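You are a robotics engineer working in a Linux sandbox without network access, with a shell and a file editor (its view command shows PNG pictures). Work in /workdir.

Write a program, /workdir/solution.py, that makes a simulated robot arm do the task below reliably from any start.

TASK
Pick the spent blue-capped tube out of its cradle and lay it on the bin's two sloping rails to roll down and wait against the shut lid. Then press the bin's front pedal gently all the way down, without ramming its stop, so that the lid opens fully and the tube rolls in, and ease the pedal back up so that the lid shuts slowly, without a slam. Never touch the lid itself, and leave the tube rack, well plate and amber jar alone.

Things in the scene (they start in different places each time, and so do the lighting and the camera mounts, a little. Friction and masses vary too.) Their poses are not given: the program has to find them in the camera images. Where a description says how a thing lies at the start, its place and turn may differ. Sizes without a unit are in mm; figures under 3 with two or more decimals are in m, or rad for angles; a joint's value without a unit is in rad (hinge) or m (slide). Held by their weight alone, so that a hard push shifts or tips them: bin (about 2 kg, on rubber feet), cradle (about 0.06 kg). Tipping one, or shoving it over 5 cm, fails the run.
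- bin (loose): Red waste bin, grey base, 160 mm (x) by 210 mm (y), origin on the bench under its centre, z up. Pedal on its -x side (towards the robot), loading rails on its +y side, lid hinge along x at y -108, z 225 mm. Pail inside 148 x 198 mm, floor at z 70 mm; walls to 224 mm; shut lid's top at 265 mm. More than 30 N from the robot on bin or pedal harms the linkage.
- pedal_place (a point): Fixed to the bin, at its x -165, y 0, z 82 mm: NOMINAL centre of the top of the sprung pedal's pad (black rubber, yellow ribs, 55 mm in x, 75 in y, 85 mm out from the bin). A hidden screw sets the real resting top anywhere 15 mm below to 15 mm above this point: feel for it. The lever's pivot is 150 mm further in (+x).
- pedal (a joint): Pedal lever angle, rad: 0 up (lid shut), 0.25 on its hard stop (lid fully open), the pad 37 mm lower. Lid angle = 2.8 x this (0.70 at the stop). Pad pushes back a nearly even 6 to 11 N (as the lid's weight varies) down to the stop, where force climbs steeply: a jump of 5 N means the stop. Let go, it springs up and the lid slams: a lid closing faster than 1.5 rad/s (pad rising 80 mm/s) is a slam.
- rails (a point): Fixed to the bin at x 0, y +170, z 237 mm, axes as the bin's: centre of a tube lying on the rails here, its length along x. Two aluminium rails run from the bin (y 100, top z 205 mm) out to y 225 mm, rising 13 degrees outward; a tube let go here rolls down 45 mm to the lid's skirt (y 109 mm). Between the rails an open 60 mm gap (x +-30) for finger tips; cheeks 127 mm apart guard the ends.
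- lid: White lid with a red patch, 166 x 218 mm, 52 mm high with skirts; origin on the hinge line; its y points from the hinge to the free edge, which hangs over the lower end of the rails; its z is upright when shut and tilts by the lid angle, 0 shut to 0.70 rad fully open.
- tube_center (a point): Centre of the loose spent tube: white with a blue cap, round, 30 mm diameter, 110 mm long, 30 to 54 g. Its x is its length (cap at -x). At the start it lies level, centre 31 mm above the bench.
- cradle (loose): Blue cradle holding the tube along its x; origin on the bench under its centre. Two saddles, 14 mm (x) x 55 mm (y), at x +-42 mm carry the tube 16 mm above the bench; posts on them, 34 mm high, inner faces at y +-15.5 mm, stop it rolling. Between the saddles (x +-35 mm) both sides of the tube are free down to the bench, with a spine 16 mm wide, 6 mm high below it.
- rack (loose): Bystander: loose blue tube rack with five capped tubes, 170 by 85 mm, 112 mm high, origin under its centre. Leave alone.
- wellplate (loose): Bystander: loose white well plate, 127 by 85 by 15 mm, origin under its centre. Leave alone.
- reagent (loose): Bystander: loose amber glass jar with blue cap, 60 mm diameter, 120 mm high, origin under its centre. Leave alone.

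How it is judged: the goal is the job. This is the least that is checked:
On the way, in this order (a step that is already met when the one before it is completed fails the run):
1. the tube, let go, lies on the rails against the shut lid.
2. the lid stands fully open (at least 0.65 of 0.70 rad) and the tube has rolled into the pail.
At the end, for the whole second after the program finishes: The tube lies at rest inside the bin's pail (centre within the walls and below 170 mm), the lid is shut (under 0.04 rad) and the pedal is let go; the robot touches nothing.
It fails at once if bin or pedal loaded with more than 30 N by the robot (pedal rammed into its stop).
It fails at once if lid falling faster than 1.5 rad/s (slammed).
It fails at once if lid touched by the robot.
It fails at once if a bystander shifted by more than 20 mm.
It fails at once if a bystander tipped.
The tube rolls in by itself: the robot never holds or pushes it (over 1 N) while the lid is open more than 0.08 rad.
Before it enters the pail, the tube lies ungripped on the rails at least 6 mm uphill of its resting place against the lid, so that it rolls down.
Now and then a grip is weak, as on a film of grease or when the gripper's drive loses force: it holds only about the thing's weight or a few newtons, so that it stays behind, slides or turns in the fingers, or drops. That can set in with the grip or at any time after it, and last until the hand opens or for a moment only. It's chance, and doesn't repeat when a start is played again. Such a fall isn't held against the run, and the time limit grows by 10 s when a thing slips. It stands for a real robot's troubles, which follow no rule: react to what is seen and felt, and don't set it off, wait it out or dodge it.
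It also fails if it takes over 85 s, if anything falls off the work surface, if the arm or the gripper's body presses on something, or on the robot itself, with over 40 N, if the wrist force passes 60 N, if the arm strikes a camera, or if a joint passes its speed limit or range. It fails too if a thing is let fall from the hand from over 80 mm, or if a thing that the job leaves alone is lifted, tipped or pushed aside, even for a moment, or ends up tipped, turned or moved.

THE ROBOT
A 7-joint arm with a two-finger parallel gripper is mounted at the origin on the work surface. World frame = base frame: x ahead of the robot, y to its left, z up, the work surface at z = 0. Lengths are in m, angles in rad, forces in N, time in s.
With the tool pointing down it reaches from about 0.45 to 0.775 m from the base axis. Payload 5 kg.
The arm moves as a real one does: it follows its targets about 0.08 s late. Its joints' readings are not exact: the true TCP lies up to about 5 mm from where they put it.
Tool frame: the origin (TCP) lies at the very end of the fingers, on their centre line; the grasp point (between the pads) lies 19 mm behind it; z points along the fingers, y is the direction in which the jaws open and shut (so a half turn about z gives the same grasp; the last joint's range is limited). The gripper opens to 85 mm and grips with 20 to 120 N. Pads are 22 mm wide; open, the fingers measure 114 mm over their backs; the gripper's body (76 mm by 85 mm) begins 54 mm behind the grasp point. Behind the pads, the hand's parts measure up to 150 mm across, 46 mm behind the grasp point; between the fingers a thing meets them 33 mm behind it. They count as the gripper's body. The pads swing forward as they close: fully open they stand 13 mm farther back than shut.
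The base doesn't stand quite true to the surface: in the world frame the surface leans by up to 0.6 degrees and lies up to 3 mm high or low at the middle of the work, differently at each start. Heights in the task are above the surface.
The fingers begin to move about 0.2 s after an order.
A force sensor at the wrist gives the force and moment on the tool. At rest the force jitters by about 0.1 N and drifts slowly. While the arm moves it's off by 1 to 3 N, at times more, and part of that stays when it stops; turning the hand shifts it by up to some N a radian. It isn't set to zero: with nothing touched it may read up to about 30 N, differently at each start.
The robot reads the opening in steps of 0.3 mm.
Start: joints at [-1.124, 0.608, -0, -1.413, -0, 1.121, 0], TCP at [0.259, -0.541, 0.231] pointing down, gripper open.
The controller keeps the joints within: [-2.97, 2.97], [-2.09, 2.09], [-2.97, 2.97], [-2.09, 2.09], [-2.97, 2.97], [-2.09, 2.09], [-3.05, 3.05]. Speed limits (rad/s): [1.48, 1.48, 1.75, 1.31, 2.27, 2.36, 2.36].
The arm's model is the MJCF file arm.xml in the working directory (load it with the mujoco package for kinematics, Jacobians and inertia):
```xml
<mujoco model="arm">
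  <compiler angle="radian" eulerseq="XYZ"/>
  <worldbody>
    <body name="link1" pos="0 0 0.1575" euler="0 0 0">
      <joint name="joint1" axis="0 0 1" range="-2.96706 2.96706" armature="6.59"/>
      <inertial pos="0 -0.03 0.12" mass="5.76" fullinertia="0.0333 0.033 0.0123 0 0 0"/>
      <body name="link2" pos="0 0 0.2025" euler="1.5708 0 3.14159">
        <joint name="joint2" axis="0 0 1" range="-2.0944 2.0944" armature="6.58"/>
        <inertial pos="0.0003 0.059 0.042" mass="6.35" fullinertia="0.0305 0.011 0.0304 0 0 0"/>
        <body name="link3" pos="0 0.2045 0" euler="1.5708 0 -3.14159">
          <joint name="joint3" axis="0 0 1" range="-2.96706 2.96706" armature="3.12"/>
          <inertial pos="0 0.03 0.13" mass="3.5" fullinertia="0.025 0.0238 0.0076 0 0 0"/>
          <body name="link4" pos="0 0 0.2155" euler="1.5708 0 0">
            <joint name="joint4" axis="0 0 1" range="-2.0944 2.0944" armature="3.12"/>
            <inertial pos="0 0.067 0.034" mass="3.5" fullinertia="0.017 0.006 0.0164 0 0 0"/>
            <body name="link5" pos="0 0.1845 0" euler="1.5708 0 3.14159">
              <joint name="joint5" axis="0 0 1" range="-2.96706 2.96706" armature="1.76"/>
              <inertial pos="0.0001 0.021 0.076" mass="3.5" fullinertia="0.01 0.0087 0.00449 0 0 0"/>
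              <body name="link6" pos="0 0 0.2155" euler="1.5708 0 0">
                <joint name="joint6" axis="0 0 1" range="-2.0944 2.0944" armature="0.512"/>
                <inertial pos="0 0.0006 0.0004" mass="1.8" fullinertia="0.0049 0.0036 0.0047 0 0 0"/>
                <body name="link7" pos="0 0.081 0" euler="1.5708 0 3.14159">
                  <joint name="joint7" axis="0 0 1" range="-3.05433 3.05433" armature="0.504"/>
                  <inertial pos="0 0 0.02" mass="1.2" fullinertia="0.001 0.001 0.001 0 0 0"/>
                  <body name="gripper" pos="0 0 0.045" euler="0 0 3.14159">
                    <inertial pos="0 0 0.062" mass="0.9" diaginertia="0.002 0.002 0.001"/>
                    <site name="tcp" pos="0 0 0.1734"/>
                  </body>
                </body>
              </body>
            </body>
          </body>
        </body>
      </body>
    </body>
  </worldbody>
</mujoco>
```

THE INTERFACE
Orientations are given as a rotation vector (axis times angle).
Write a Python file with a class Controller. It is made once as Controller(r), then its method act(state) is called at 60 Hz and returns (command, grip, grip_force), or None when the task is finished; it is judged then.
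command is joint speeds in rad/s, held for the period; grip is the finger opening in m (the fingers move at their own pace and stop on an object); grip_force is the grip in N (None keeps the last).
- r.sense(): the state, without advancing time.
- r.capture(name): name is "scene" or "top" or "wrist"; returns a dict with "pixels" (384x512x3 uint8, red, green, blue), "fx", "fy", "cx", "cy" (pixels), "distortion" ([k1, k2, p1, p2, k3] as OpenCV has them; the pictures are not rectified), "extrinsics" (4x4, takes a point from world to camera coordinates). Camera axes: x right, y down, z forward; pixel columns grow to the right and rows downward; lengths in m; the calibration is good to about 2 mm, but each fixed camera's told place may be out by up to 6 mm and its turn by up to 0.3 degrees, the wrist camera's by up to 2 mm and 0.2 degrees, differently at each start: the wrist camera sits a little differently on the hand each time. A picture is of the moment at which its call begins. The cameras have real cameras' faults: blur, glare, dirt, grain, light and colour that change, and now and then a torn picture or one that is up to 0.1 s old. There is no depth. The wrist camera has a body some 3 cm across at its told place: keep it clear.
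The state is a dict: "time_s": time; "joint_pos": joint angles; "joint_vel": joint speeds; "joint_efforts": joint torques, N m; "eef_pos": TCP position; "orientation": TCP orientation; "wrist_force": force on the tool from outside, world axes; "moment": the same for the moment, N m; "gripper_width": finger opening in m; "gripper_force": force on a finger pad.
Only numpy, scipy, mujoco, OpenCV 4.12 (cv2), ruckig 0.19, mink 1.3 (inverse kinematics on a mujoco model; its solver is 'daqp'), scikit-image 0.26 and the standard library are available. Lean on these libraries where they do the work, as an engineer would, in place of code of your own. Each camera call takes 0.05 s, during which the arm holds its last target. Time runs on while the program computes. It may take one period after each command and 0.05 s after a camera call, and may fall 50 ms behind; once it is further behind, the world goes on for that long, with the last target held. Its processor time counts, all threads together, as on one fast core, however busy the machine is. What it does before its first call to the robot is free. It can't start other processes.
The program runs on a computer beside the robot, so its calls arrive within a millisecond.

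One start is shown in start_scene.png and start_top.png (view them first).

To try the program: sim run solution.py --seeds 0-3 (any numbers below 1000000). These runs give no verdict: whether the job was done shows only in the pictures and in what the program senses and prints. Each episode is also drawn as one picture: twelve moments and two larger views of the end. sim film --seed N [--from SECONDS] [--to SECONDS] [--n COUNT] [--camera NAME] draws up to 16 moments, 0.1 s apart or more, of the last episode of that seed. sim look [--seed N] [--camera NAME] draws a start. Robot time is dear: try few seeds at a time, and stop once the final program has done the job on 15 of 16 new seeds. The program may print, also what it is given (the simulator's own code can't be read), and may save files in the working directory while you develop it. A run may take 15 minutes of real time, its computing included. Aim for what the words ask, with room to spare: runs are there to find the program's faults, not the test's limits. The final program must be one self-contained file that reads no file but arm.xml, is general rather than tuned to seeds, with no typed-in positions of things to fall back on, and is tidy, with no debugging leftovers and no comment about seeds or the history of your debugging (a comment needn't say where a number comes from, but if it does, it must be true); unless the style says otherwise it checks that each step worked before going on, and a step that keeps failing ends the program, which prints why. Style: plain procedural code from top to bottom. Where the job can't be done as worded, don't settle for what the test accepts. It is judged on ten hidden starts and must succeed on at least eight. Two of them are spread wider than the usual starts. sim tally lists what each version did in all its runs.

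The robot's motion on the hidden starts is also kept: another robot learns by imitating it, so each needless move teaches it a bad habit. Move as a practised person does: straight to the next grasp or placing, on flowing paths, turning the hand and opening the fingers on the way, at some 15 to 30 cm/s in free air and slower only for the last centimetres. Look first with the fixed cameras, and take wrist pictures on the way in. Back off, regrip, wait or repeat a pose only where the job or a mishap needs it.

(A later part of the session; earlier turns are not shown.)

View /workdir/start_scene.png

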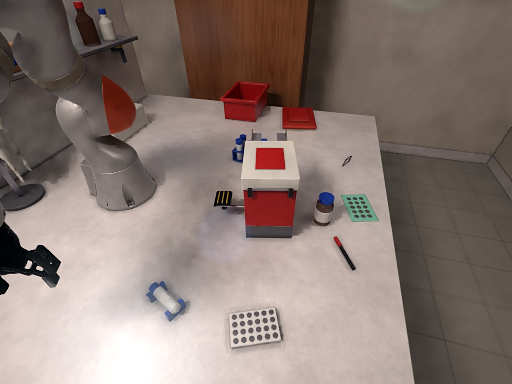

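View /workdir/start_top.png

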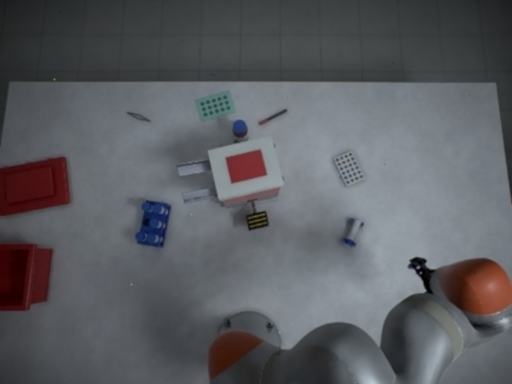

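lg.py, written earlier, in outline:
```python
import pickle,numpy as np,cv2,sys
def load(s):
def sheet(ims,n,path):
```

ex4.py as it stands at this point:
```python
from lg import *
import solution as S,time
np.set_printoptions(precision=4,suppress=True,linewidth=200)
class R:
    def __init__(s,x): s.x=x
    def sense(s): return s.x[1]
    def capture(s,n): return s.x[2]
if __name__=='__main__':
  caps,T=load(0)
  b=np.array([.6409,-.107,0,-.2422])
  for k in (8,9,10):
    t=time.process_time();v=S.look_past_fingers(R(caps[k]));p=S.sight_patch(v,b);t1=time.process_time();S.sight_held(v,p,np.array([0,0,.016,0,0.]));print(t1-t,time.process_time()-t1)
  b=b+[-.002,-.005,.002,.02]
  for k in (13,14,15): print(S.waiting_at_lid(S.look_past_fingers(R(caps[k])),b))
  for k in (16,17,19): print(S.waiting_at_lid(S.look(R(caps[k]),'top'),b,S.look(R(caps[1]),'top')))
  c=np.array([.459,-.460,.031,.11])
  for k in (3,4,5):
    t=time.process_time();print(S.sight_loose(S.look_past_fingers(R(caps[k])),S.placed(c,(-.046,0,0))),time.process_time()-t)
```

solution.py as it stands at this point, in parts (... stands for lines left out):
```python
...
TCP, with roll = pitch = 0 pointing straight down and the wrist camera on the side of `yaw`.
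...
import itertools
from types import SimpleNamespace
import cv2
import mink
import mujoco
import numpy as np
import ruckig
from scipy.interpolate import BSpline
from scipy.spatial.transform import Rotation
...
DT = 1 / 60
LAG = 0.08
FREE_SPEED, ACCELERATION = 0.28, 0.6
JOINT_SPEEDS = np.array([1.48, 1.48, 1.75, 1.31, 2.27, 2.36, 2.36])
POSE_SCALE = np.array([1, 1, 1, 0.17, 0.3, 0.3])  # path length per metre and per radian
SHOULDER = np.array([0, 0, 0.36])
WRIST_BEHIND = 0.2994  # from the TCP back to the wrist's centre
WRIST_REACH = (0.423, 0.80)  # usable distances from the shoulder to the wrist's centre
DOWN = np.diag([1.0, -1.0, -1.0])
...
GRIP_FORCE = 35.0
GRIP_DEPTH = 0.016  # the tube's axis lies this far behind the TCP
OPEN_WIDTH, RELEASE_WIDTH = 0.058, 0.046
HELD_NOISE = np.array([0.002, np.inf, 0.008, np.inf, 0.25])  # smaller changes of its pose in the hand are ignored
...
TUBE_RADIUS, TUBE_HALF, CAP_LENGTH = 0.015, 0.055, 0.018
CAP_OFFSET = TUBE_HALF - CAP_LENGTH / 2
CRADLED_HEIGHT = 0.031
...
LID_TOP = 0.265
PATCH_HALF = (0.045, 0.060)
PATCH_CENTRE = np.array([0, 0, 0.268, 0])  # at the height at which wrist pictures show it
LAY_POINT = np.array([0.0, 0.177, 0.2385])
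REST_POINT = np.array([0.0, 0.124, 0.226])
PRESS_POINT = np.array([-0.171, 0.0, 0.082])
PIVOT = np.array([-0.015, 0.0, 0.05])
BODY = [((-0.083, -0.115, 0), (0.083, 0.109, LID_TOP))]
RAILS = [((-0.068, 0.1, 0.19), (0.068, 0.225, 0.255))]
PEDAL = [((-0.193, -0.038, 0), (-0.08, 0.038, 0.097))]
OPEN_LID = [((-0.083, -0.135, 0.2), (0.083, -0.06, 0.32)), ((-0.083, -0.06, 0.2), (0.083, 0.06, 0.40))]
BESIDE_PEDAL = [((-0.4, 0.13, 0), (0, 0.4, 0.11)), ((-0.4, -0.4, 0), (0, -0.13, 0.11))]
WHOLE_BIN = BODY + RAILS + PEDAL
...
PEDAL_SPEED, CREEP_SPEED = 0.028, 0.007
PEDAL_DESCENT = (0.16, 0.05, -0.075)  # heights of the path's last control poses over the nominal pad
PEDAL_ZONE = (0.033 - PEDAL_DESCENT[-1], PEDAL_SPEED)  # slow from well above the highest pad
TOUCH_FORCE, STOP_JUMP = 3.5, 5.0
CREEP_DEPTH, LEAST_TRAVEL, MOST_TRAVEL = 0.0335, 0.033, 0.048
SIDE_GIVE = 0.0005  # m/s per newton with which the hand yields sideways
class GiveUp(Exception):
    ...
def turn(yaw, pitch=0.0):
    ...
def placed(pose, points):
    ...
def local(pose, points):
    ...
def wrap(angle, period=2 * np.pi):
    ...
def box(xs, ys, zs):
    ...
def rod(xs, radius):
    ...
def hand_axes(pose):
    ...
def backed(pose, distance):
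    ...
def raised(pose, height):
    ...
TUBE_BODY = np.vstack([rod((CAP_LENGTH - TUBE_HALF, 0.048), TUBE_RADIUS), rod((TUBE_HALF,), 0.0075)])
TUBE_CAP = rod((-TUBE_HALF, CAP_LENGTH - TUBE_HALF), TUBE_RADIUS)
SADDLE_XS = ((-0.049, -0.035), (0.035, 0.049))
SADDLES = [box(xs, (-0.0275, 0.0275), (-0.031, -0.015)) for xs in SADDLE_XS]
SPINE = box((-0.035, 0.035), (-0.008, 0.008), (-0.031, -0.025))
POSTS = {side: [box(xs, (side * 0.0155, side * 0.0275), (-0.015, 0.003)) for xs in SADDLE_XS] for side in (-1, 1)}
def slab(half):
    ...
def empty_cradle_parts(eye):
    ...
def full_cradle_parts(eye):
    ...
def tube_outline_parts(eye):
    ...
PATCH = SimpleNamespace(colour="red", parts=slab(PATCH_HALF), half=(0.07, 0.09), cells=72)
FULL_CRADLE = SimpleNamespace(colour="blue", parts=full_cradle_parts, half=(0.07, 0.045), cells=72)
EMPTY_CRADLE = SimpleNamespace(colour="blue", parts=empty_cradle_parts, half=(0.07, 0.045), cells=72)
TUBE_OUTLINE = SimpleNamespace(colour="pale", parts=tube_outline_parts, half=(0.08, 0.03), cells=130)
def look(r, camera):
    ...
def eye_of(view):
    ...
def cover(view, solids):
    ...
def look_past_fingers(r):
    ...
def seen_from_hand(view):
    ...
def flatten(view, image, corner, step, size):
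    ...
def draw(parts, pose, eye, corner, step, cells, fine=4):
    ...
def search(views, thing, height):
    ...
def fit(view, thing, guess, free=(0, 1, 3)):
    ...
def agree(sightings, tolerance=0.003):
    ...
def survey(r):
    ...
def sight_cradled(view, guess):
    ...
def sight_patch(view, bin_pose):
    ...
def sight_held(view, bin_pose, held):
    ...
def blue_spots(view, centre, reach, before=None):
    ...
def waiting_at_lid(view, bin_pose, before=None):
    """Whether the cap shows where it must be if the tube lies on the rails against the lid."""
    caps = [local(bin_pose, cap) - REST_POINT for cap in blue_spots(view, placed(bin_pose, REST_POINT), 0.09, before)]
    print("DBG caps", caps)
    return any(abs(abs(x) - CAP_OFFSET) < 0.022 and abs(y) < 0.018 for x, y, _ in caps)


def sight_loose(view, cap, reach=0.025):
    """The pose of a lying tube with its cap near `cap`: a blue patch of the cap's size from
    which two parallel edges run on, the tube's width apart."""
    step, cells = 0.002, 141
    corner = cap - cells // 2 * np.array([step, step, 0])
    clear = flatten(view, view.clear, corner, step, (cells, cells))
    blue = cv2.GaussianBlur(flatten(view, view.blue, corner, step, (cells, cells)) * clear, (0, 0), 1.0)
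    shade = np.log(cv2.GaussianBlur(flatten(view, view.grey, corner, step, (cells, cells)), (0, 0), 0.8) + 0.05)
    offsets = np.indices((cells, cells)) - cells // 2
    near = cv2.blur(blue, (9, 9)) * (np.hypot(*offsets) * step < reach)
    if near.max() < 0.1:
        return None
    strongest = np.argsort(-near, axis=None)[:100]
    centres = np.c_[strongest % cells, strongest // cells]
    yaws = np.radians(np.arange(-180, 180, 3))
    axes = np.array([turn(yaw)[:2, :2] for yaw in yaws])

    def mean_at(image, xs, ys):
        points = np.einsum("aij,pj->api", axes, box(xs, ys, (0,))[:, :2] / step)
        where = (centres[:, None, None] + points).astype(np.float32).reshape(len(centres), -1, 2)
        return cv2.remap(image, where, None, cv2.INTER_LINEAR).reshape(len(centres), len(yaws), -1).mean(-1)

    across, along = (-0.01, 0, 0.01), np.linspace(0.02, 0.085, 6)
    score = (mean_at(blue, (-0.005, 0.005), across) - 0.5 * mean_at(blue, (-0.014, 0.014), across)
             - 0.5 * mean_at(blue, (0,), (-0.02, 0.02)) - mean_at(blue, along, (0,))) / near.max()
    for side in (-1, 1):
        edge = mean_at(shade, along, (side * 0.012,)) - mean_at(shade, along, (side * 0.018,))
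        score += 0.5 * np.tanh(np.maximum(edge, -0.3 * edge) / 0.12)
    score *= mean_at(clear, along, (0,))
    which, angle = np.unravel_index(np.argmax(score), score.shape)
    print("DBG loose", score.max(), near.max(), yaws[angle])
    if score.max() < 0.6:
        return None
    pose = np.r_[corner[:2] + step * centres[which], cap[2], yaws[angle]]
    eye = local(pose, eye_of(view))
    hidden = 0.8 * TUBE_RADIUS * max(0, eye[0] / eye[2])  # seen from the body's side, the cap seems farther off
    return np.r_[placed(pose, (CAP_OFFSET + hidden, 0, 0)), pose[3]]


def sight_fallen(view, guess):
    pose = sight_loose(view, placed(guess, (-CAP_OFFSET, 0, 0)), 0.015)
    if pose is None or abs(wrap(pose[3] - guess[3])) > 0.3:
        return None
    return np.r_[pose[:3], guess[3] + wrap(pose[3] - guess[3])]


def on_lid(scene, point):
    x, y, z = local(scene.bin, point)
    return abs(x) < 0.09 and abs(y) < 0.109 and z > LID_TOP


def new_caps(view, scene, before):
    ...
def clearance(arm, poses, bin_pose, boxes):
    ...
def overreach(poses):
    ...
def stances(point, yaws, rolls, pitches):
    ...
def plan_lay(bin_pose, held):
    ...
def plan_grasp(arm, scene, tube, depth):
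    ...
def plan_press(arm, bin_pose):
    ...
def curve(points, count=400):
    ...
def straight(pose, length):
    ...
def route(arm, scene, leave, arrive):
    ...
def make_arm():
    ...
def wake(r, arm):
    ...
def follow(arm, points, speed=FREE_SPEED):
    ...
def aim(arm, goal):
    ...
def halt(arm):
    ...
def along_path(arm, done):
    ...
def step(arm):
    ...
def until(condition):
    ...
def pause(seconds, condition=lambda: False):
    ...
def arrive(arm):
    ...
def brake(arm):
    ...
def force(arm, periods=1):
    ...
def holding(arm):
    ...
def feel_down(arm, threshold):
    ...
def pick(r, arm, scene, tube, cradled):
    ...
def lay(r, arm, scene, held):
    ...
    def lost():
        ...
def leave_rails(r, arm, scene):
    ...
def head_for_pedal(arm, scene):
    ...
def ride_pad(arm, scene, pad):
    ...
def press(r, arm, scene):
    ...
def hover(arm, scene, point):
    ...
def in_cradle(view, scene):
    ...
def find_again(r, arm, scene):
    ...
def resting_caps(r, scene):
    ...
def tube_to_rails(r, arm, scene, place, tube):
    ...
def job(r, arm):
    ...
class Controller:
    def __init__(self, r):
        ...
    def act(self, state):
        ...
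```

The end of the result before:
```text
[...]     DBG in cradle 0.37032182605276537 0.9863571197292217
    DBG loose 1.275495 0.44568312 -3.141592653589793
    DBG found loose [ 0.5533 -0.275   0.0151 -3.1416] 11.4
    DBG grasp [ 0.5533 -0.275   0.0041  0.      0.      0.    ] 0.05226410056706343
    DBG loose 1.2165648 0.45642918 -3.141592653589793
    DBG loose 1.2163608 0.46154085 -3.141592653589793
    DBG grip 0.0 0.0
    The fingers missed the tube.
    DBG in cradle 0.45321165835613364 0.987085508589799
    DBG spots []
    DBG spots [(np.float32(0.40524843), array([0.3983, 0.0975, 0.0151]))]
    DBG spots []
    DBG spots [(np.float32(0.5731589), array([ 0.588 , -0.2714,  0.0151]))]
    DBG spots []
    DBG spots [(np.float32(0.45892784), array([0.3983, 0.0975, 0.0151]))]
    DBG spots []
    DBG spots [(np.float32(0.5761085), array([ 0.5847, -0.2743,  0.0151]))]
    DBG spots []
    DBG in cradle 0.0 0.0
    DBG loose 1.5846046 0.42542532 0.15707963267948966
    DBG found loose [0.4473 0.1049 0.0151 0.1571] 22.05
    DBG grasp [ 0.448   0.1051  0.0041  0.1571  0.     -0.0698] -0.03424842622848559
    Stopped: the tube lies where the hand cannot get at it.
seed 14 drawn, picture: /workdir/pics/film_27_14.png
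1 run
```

```bash
cd /workdir; cat > ex7.py <<'E'
from lg import *
ims=[]
for s,ks in ((12,(5,6,7,11)),(13,(6,7,8,12)),(14,(5,9,10,-1))):
    caps,T=load(s)
    for k in ks: ims.append(caps[k][2]['pixels'])
caps,T=load(12);ims+=[c[2]['pixels'] for c in caps if c[0]=='wrist'][6:14]
sheet(ims,4,'pics/z.png')
E
python ex7.py; python lg.py 11
```

View /workdir/pics/z.png

View /workdir/pics/film_27_14.png

View /workdir/pics/plot.png

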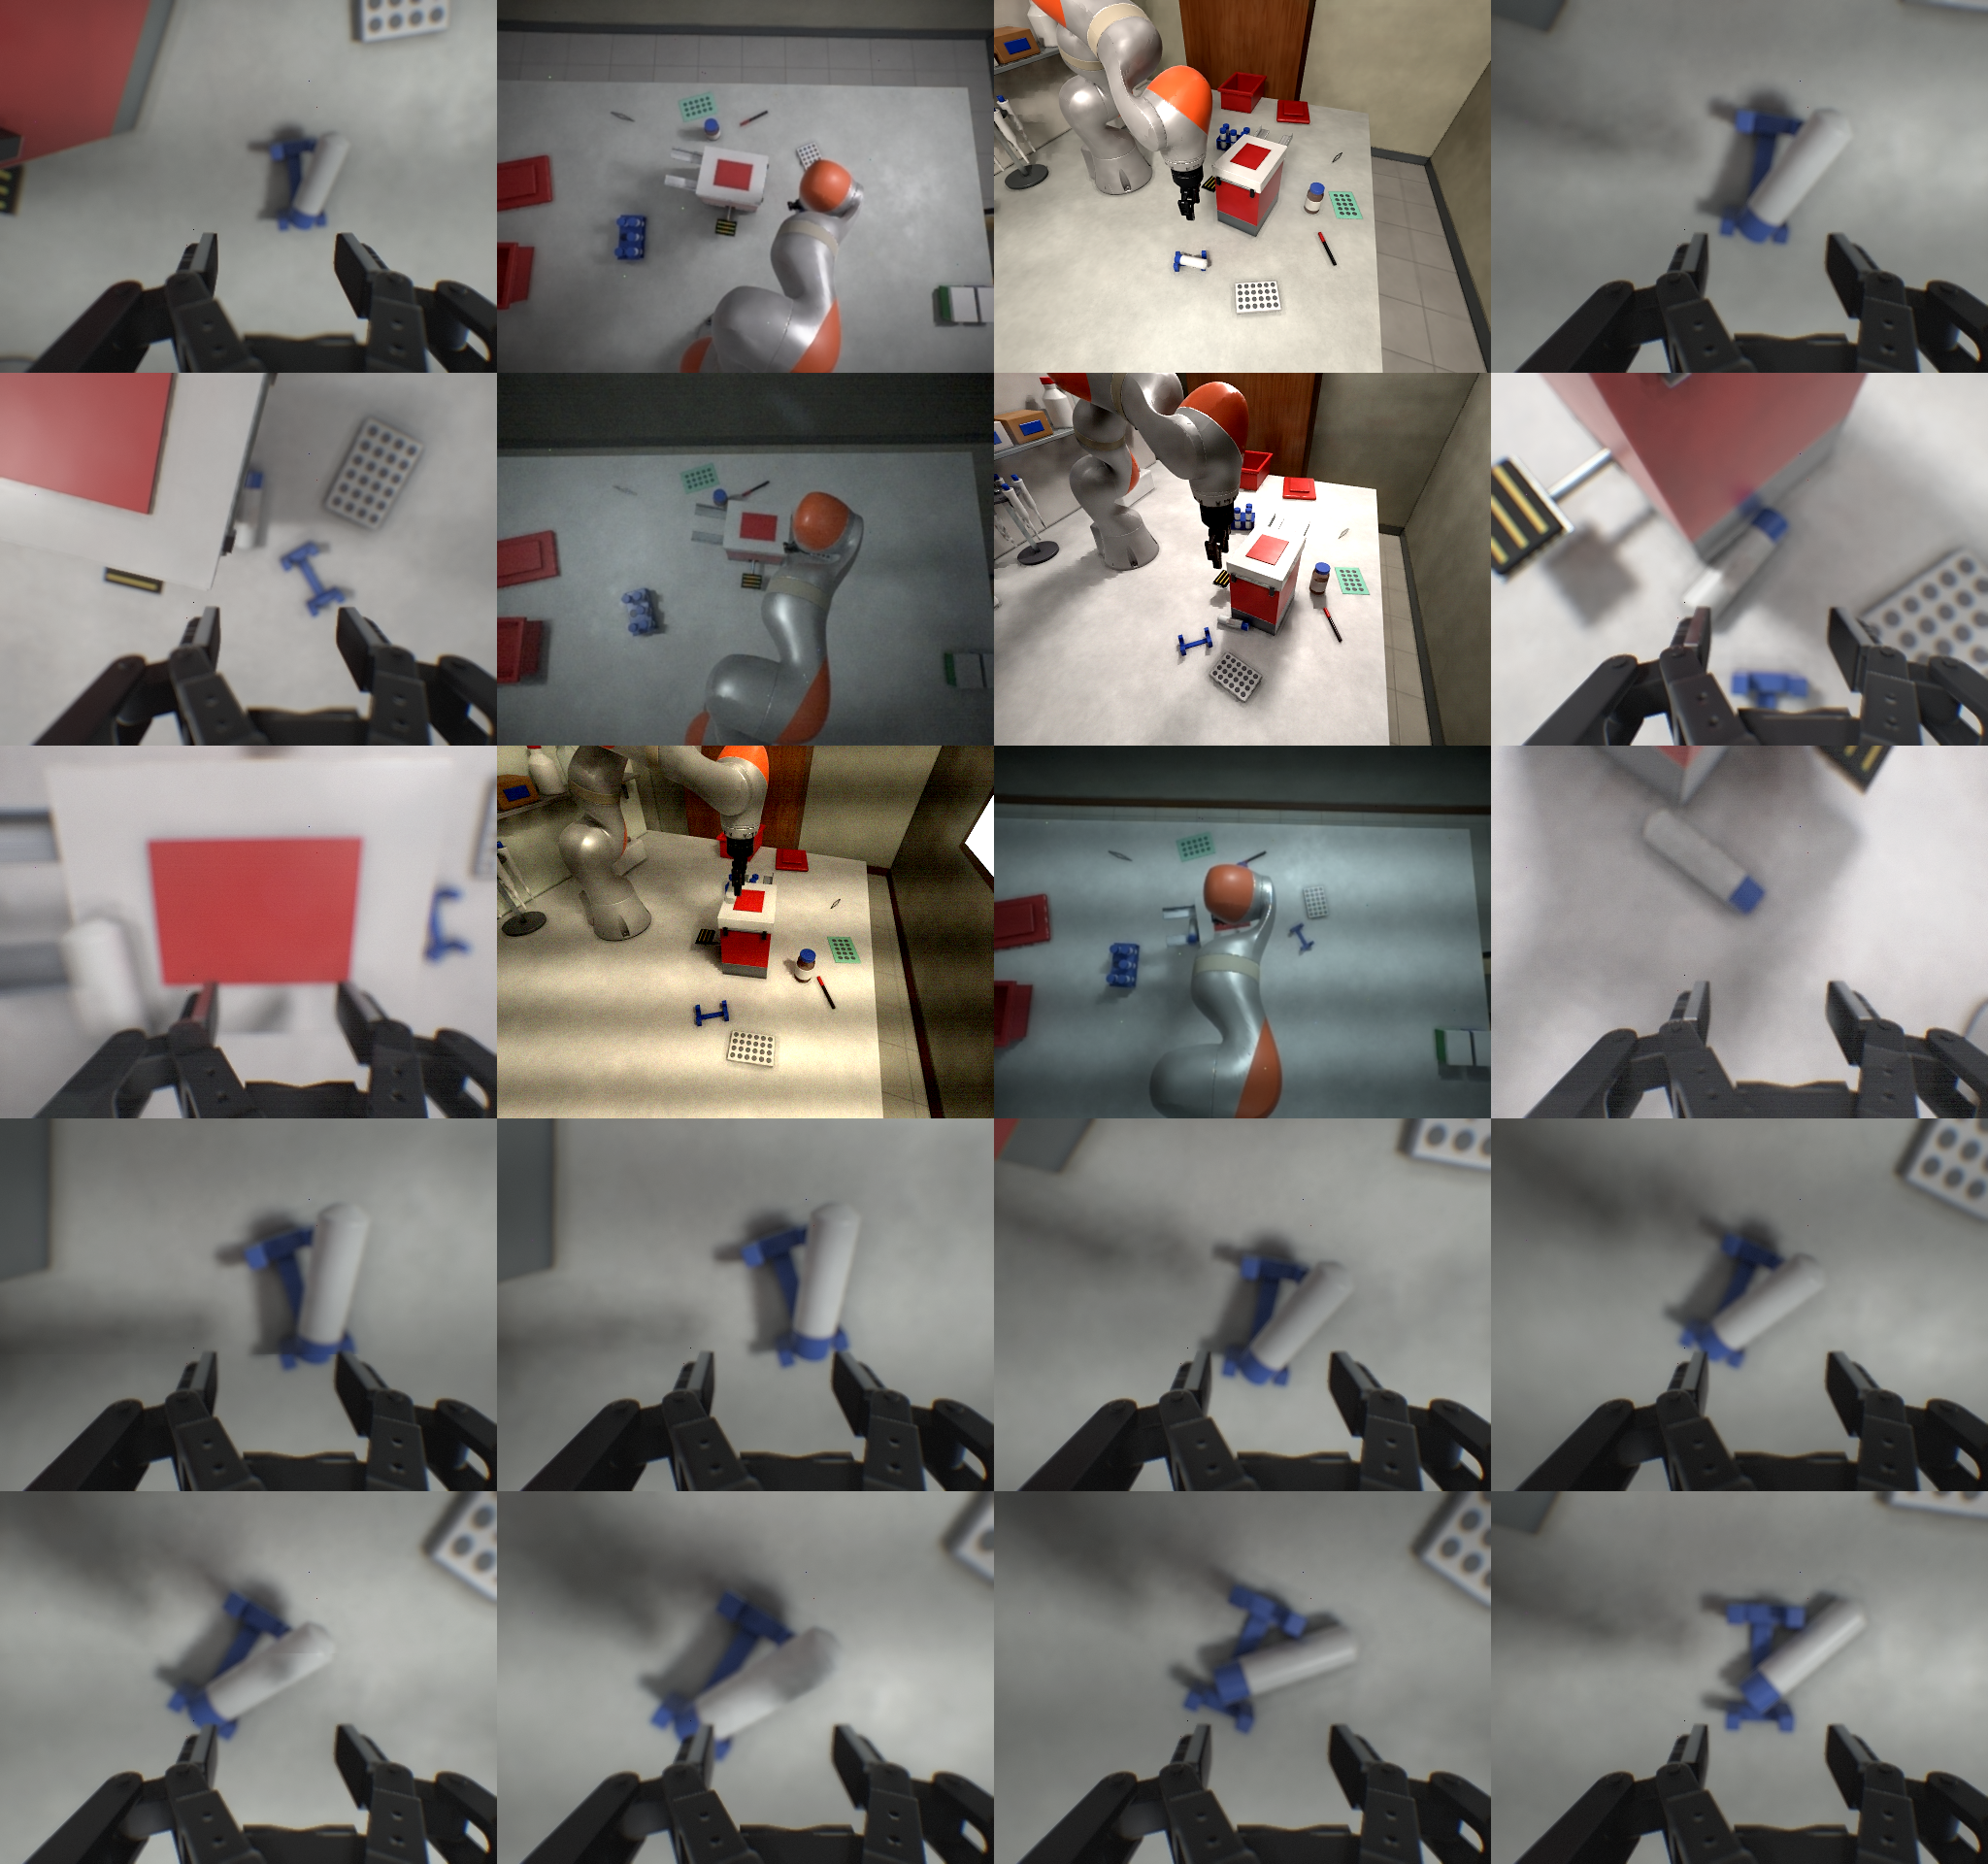

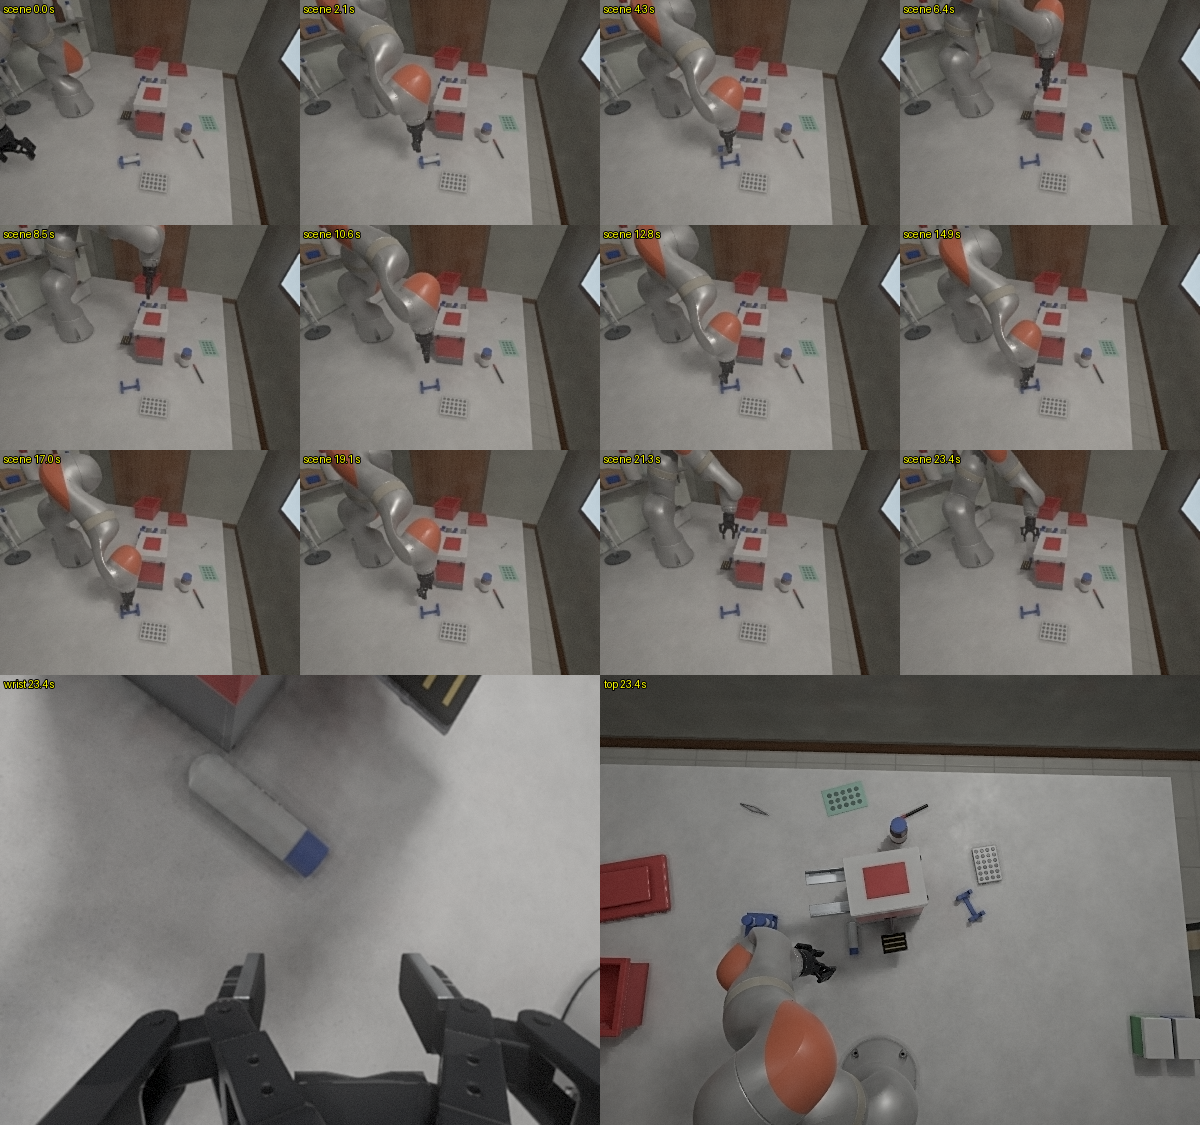

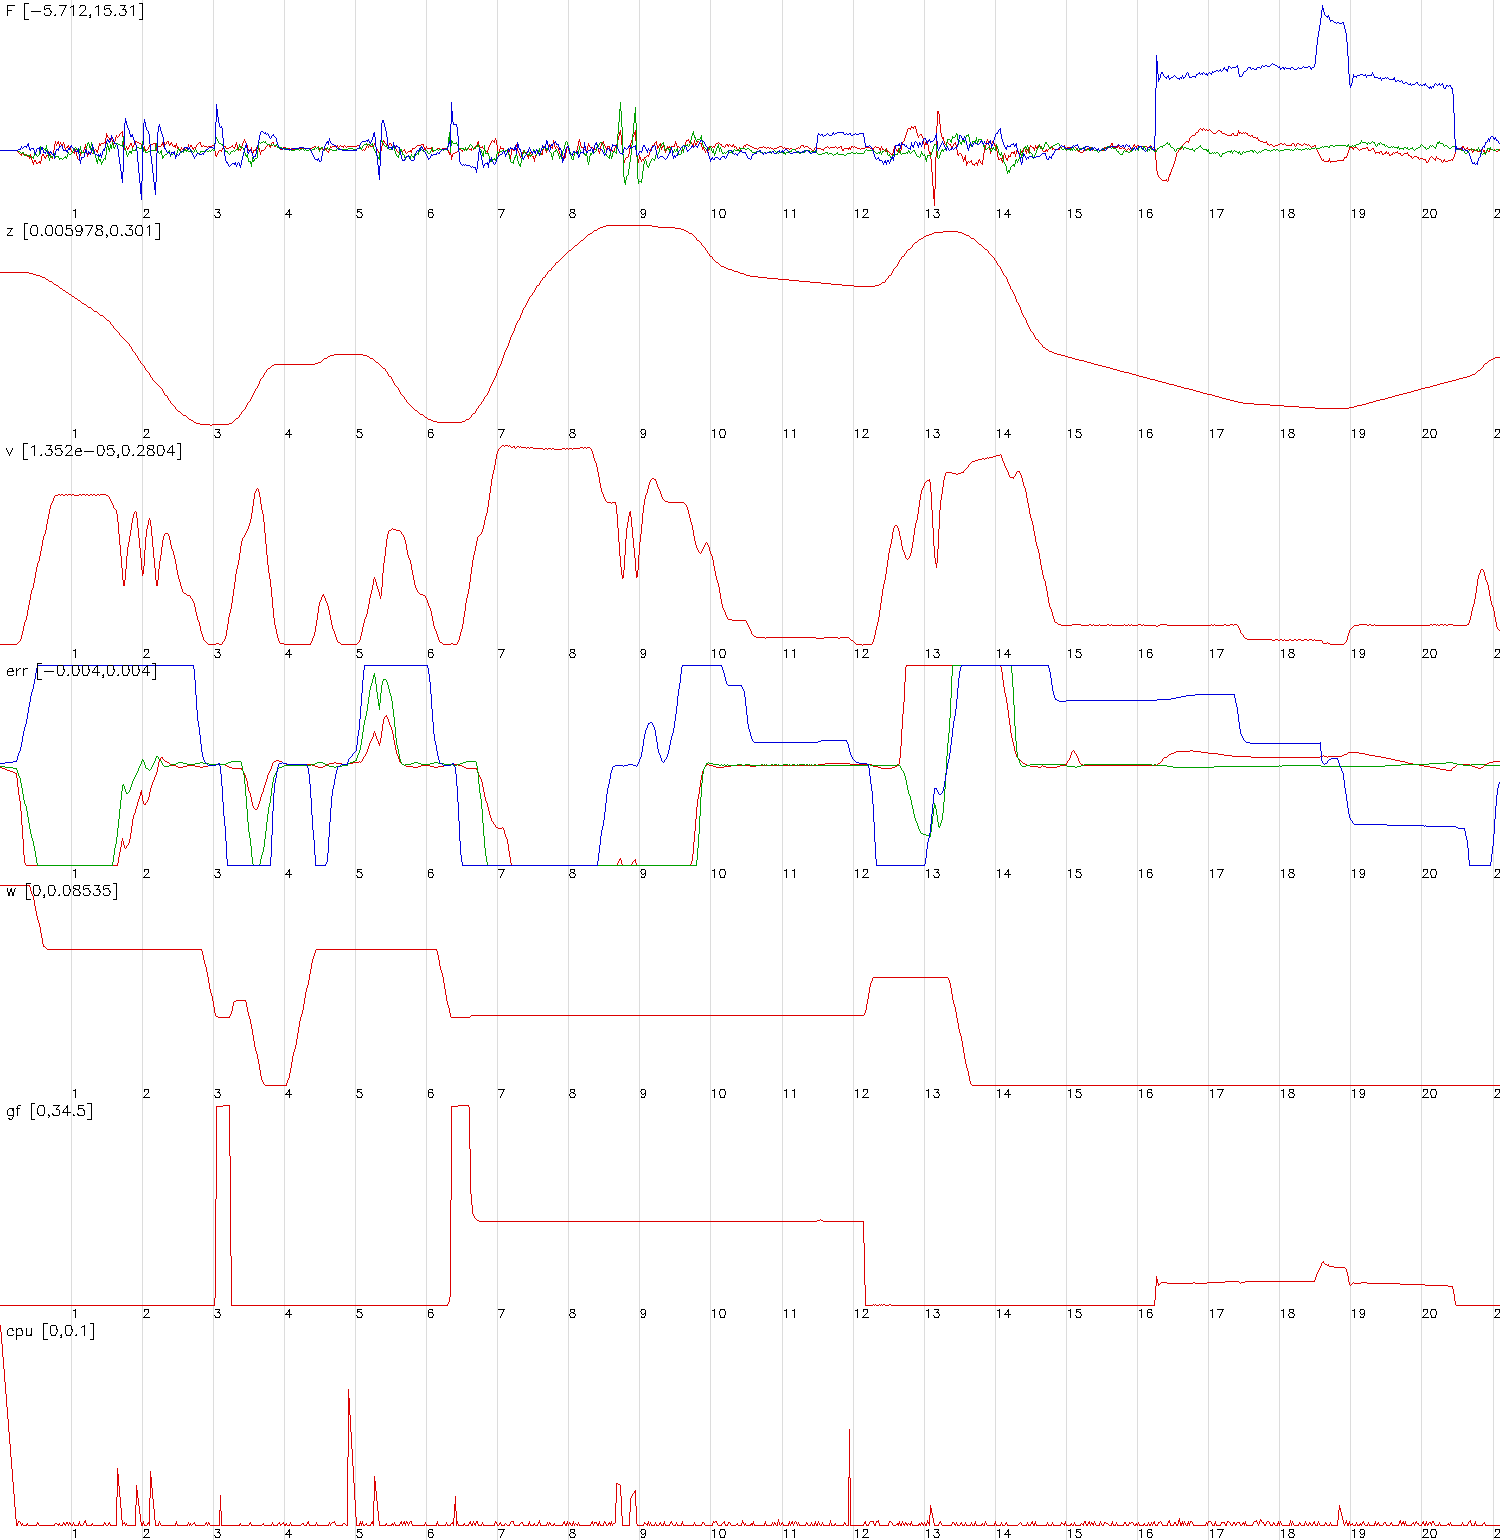

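```bash
cd /workdir; for s in 12 13 14; do cp data/r$s.pkl data/r90$s.pkl; done; python - <<'E'
exec(open('ed.py').read())
a=s.index("def sight_loose(");b=s.index("def on_lid(")
s=s[:a]+'''def sight_loose(view, scene, cap, reach, yaws):
    """The pose of a lying tube with its cap within `reach` of `cap`: a patch of blue that the
    cradle does not explain, from which a pale body runs on between two parallel edges."""
    step, cells = 0.002, 171
    corner = cap - cells // 2 * np.array([step, step, 0])
    clear, blue, grey = (flatten(view, image, corner, step, (cells, cells)) for image in (view.clear, view.blue, view.grey))
    shade = np.log(cv2.GaussianBlur(grey, (0, 0), 0.7) + 0.05)
    within = np.hypot(*(np.indices((cells, cells)) - cells // 2)) * step < reach
    blue = cv2.GaussianBlur(blue * clear, (0, 0), 0.7)
    near = cv2.blur(blue, (7, 7)) * within
    if near.max() < 0.12:
        return None
    blue = (blue / (0.8 * near.max())).clip(0, 1)
    cradle = draw(empty_cradle_parts, scene.cradle, eye_of(view), corner, step, cells, 2) * (cap[2] < 0.1)
    cradle = cv2.GaussianBlur(cradle, (0, 0), 1.0) * clear
    as_cap, as_body = ((blue - cradle) ** 2 - (blue - value) ** 2 for value in (1, 0))
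    rows, columns = np.nonzero(near[::2, ::2] > 0.55 * near.max())
    centres = 2 * np.c_[columns, rows][:400]
    axes = np.array([turn(yaw)[:2, :2] for yaw in yaws])

    def mean_at(image, xs, ys):
        points = np.einsum("aij,pj->api", axes, box(xs, ys, (0,))[:, :2] / step)
        where = (centres[:, None, None] + points).astype(np.float32).reshape(len(centres), -1, 2)
        return cv2.remap(image, where, None, cv2.INTER_LINEAR).reshape(len(centres), len(yaws), -1).mean(-1)

    across, along = (-0.01, 0, 0.01), np.linspace(0.018, 0.088, 8)
    score = (mean_at(as_cap, (-0.005, 0.005), across) + 3 * mean_at(as_body, along, across)
             - mean_at(blue, (0.016,), across) - mean_at((blue - cradle).clip(0), (-0.005, 0.005), (-0.021, 0.021)))
    spine = mean_at(shade, along, (-0.004, 0.004))
    for side in (-1, 1):
        edge = spine - np.minimum(mean_at(shade, along, (side * 0.015,)), mean_at(shade, along, (side * 0.018,)))
        score += 0.4 * np.tanh(np.maximum(edge, -0.3 * edge) / 0.15)
    score += 0.3 * np.tanh(np.abs(mean_at(shade, (0.09,), (-0.005, 0.005)) - mean_at(shade, (0.106,), (-0.005, 0.005))) / 0.1)
    score += 1.5 * (spine - np.median(shade[clear > 0])).clip(-0.5, 0.3)
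    score -= 1 - mean_at(clear, along, (0,))
    which, angle = np.unravel_index(np.argmax(score), score.shape)
    print("DBG loose", score.max(), near.max(), yaws[angle])
    if score.max() < 0.6:
        return None
    pose = np.r_[corner[:2] + step * centres[which], cap[2], yaws[angle]]
    eye = local(pose, eye_of(view))
    hidden = 0.8 * TUBE_RADIUS * max(0, eye[0] / eye[2])  # seen from the body's side, the cap seems farther off
    return np.r_[placed(pose, (CAP_OFFSET + hidden, 0, 0)), pose[3]]


def sight_fallen(view, scene, guess):
    return sight_loose(view, scene, placed(guess, (-CAP_OFFSET, 0, 0)), 0.02, guess[3] + np.radians(np.arange(-12, 13, 2)))


'''+s[b:]
save()
E
cat > ex8.py <<'E'
from ex4 import *
from types import SimpleNamespace as N
import io,contextlib
ims=[]
def test(cap_rec,cr,cap,reach,true=None):
    v=S.look_past_fingers(R(cap_rec));p,m=S.fit(v,S.EMPTY_CRADLE,cr)
    sc=N(cradle=p if m>.6 else cr)
    f=io.StringIO();t=time.process_time()
    with contextlib.redirect_stdout(f): o=S.sight_loose(v,sc,np.array(cap),reach,np.radians(np.arange(-180,180,4)))
    t=time.process_time()-t
    im=cap_rec[2]['pixels'].copy()
    if o is not None:
        P=S.placed(o,[[-.055,-.015,0],[.055,-.015,0],[.055,.015,0],[-.055,.015,0]]);q=P@v.E[:3,:3].T+v.E[:3,3];q=q[:,:2]/q[:,2:]*314+v.K[:2,2]
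        cv2.polylines(im,[q.astype('i4')],True,(0,255,0));cv2.line(im,tuple(q[0].astype(int)),tuple(q[3].astype(int)),(255,0,0),2)
    cv2.putText(im,f"{f.getvalue()[10:15]} m{m:.2f} t{t:.2f}",(110,70),0,.6,(255,255,0),2);ims.append(im[40:330,100:430]);return sc.cradle
W=lambda s:[c for c in load(s)[0] if c[0]=='wrist']
cr=np.array([.486,-.2995,.033,.39])
for c in W(9012)[3:]:
    cr=test(c,cr,cr[:3]-[0,0,.005],.085)
w=W(9013);test(w[-1],np.array([.502,-.318,.024,.63]),[.6225,-.2007,.008],.04);test(w[-2],np.array([.502,-.318,.024,.63]),[.6225,-.2007,.008],.04)
w=W(9014);cr=np.array([.567,-.3,.031,.53]);test(w[-1],cr,[.3983,.0975,.015],.04)
for k in (5,6,8): test(w[k],cr,cr[:3],.085)
for s,cr in ((1,[.4617,-.4477,.032,.066]),(5,[.5064,-.5044,.024,-.606]),(6,[.4274,-.3876,.034,.47]),(7,[.4835,-.471,.027,-.083]),(8,[.368,-.421,.03,-.94]),(0,[.459,-.46,.031,.11])):
    cr=np.array(cr);test(W(s)[1],cr,cr[:3],.085)
sheet(ims,6,'pics/z.png')
E
OMP_NUM_THREADS=1 python ex8.py
```

View /workdir/pics/z.png

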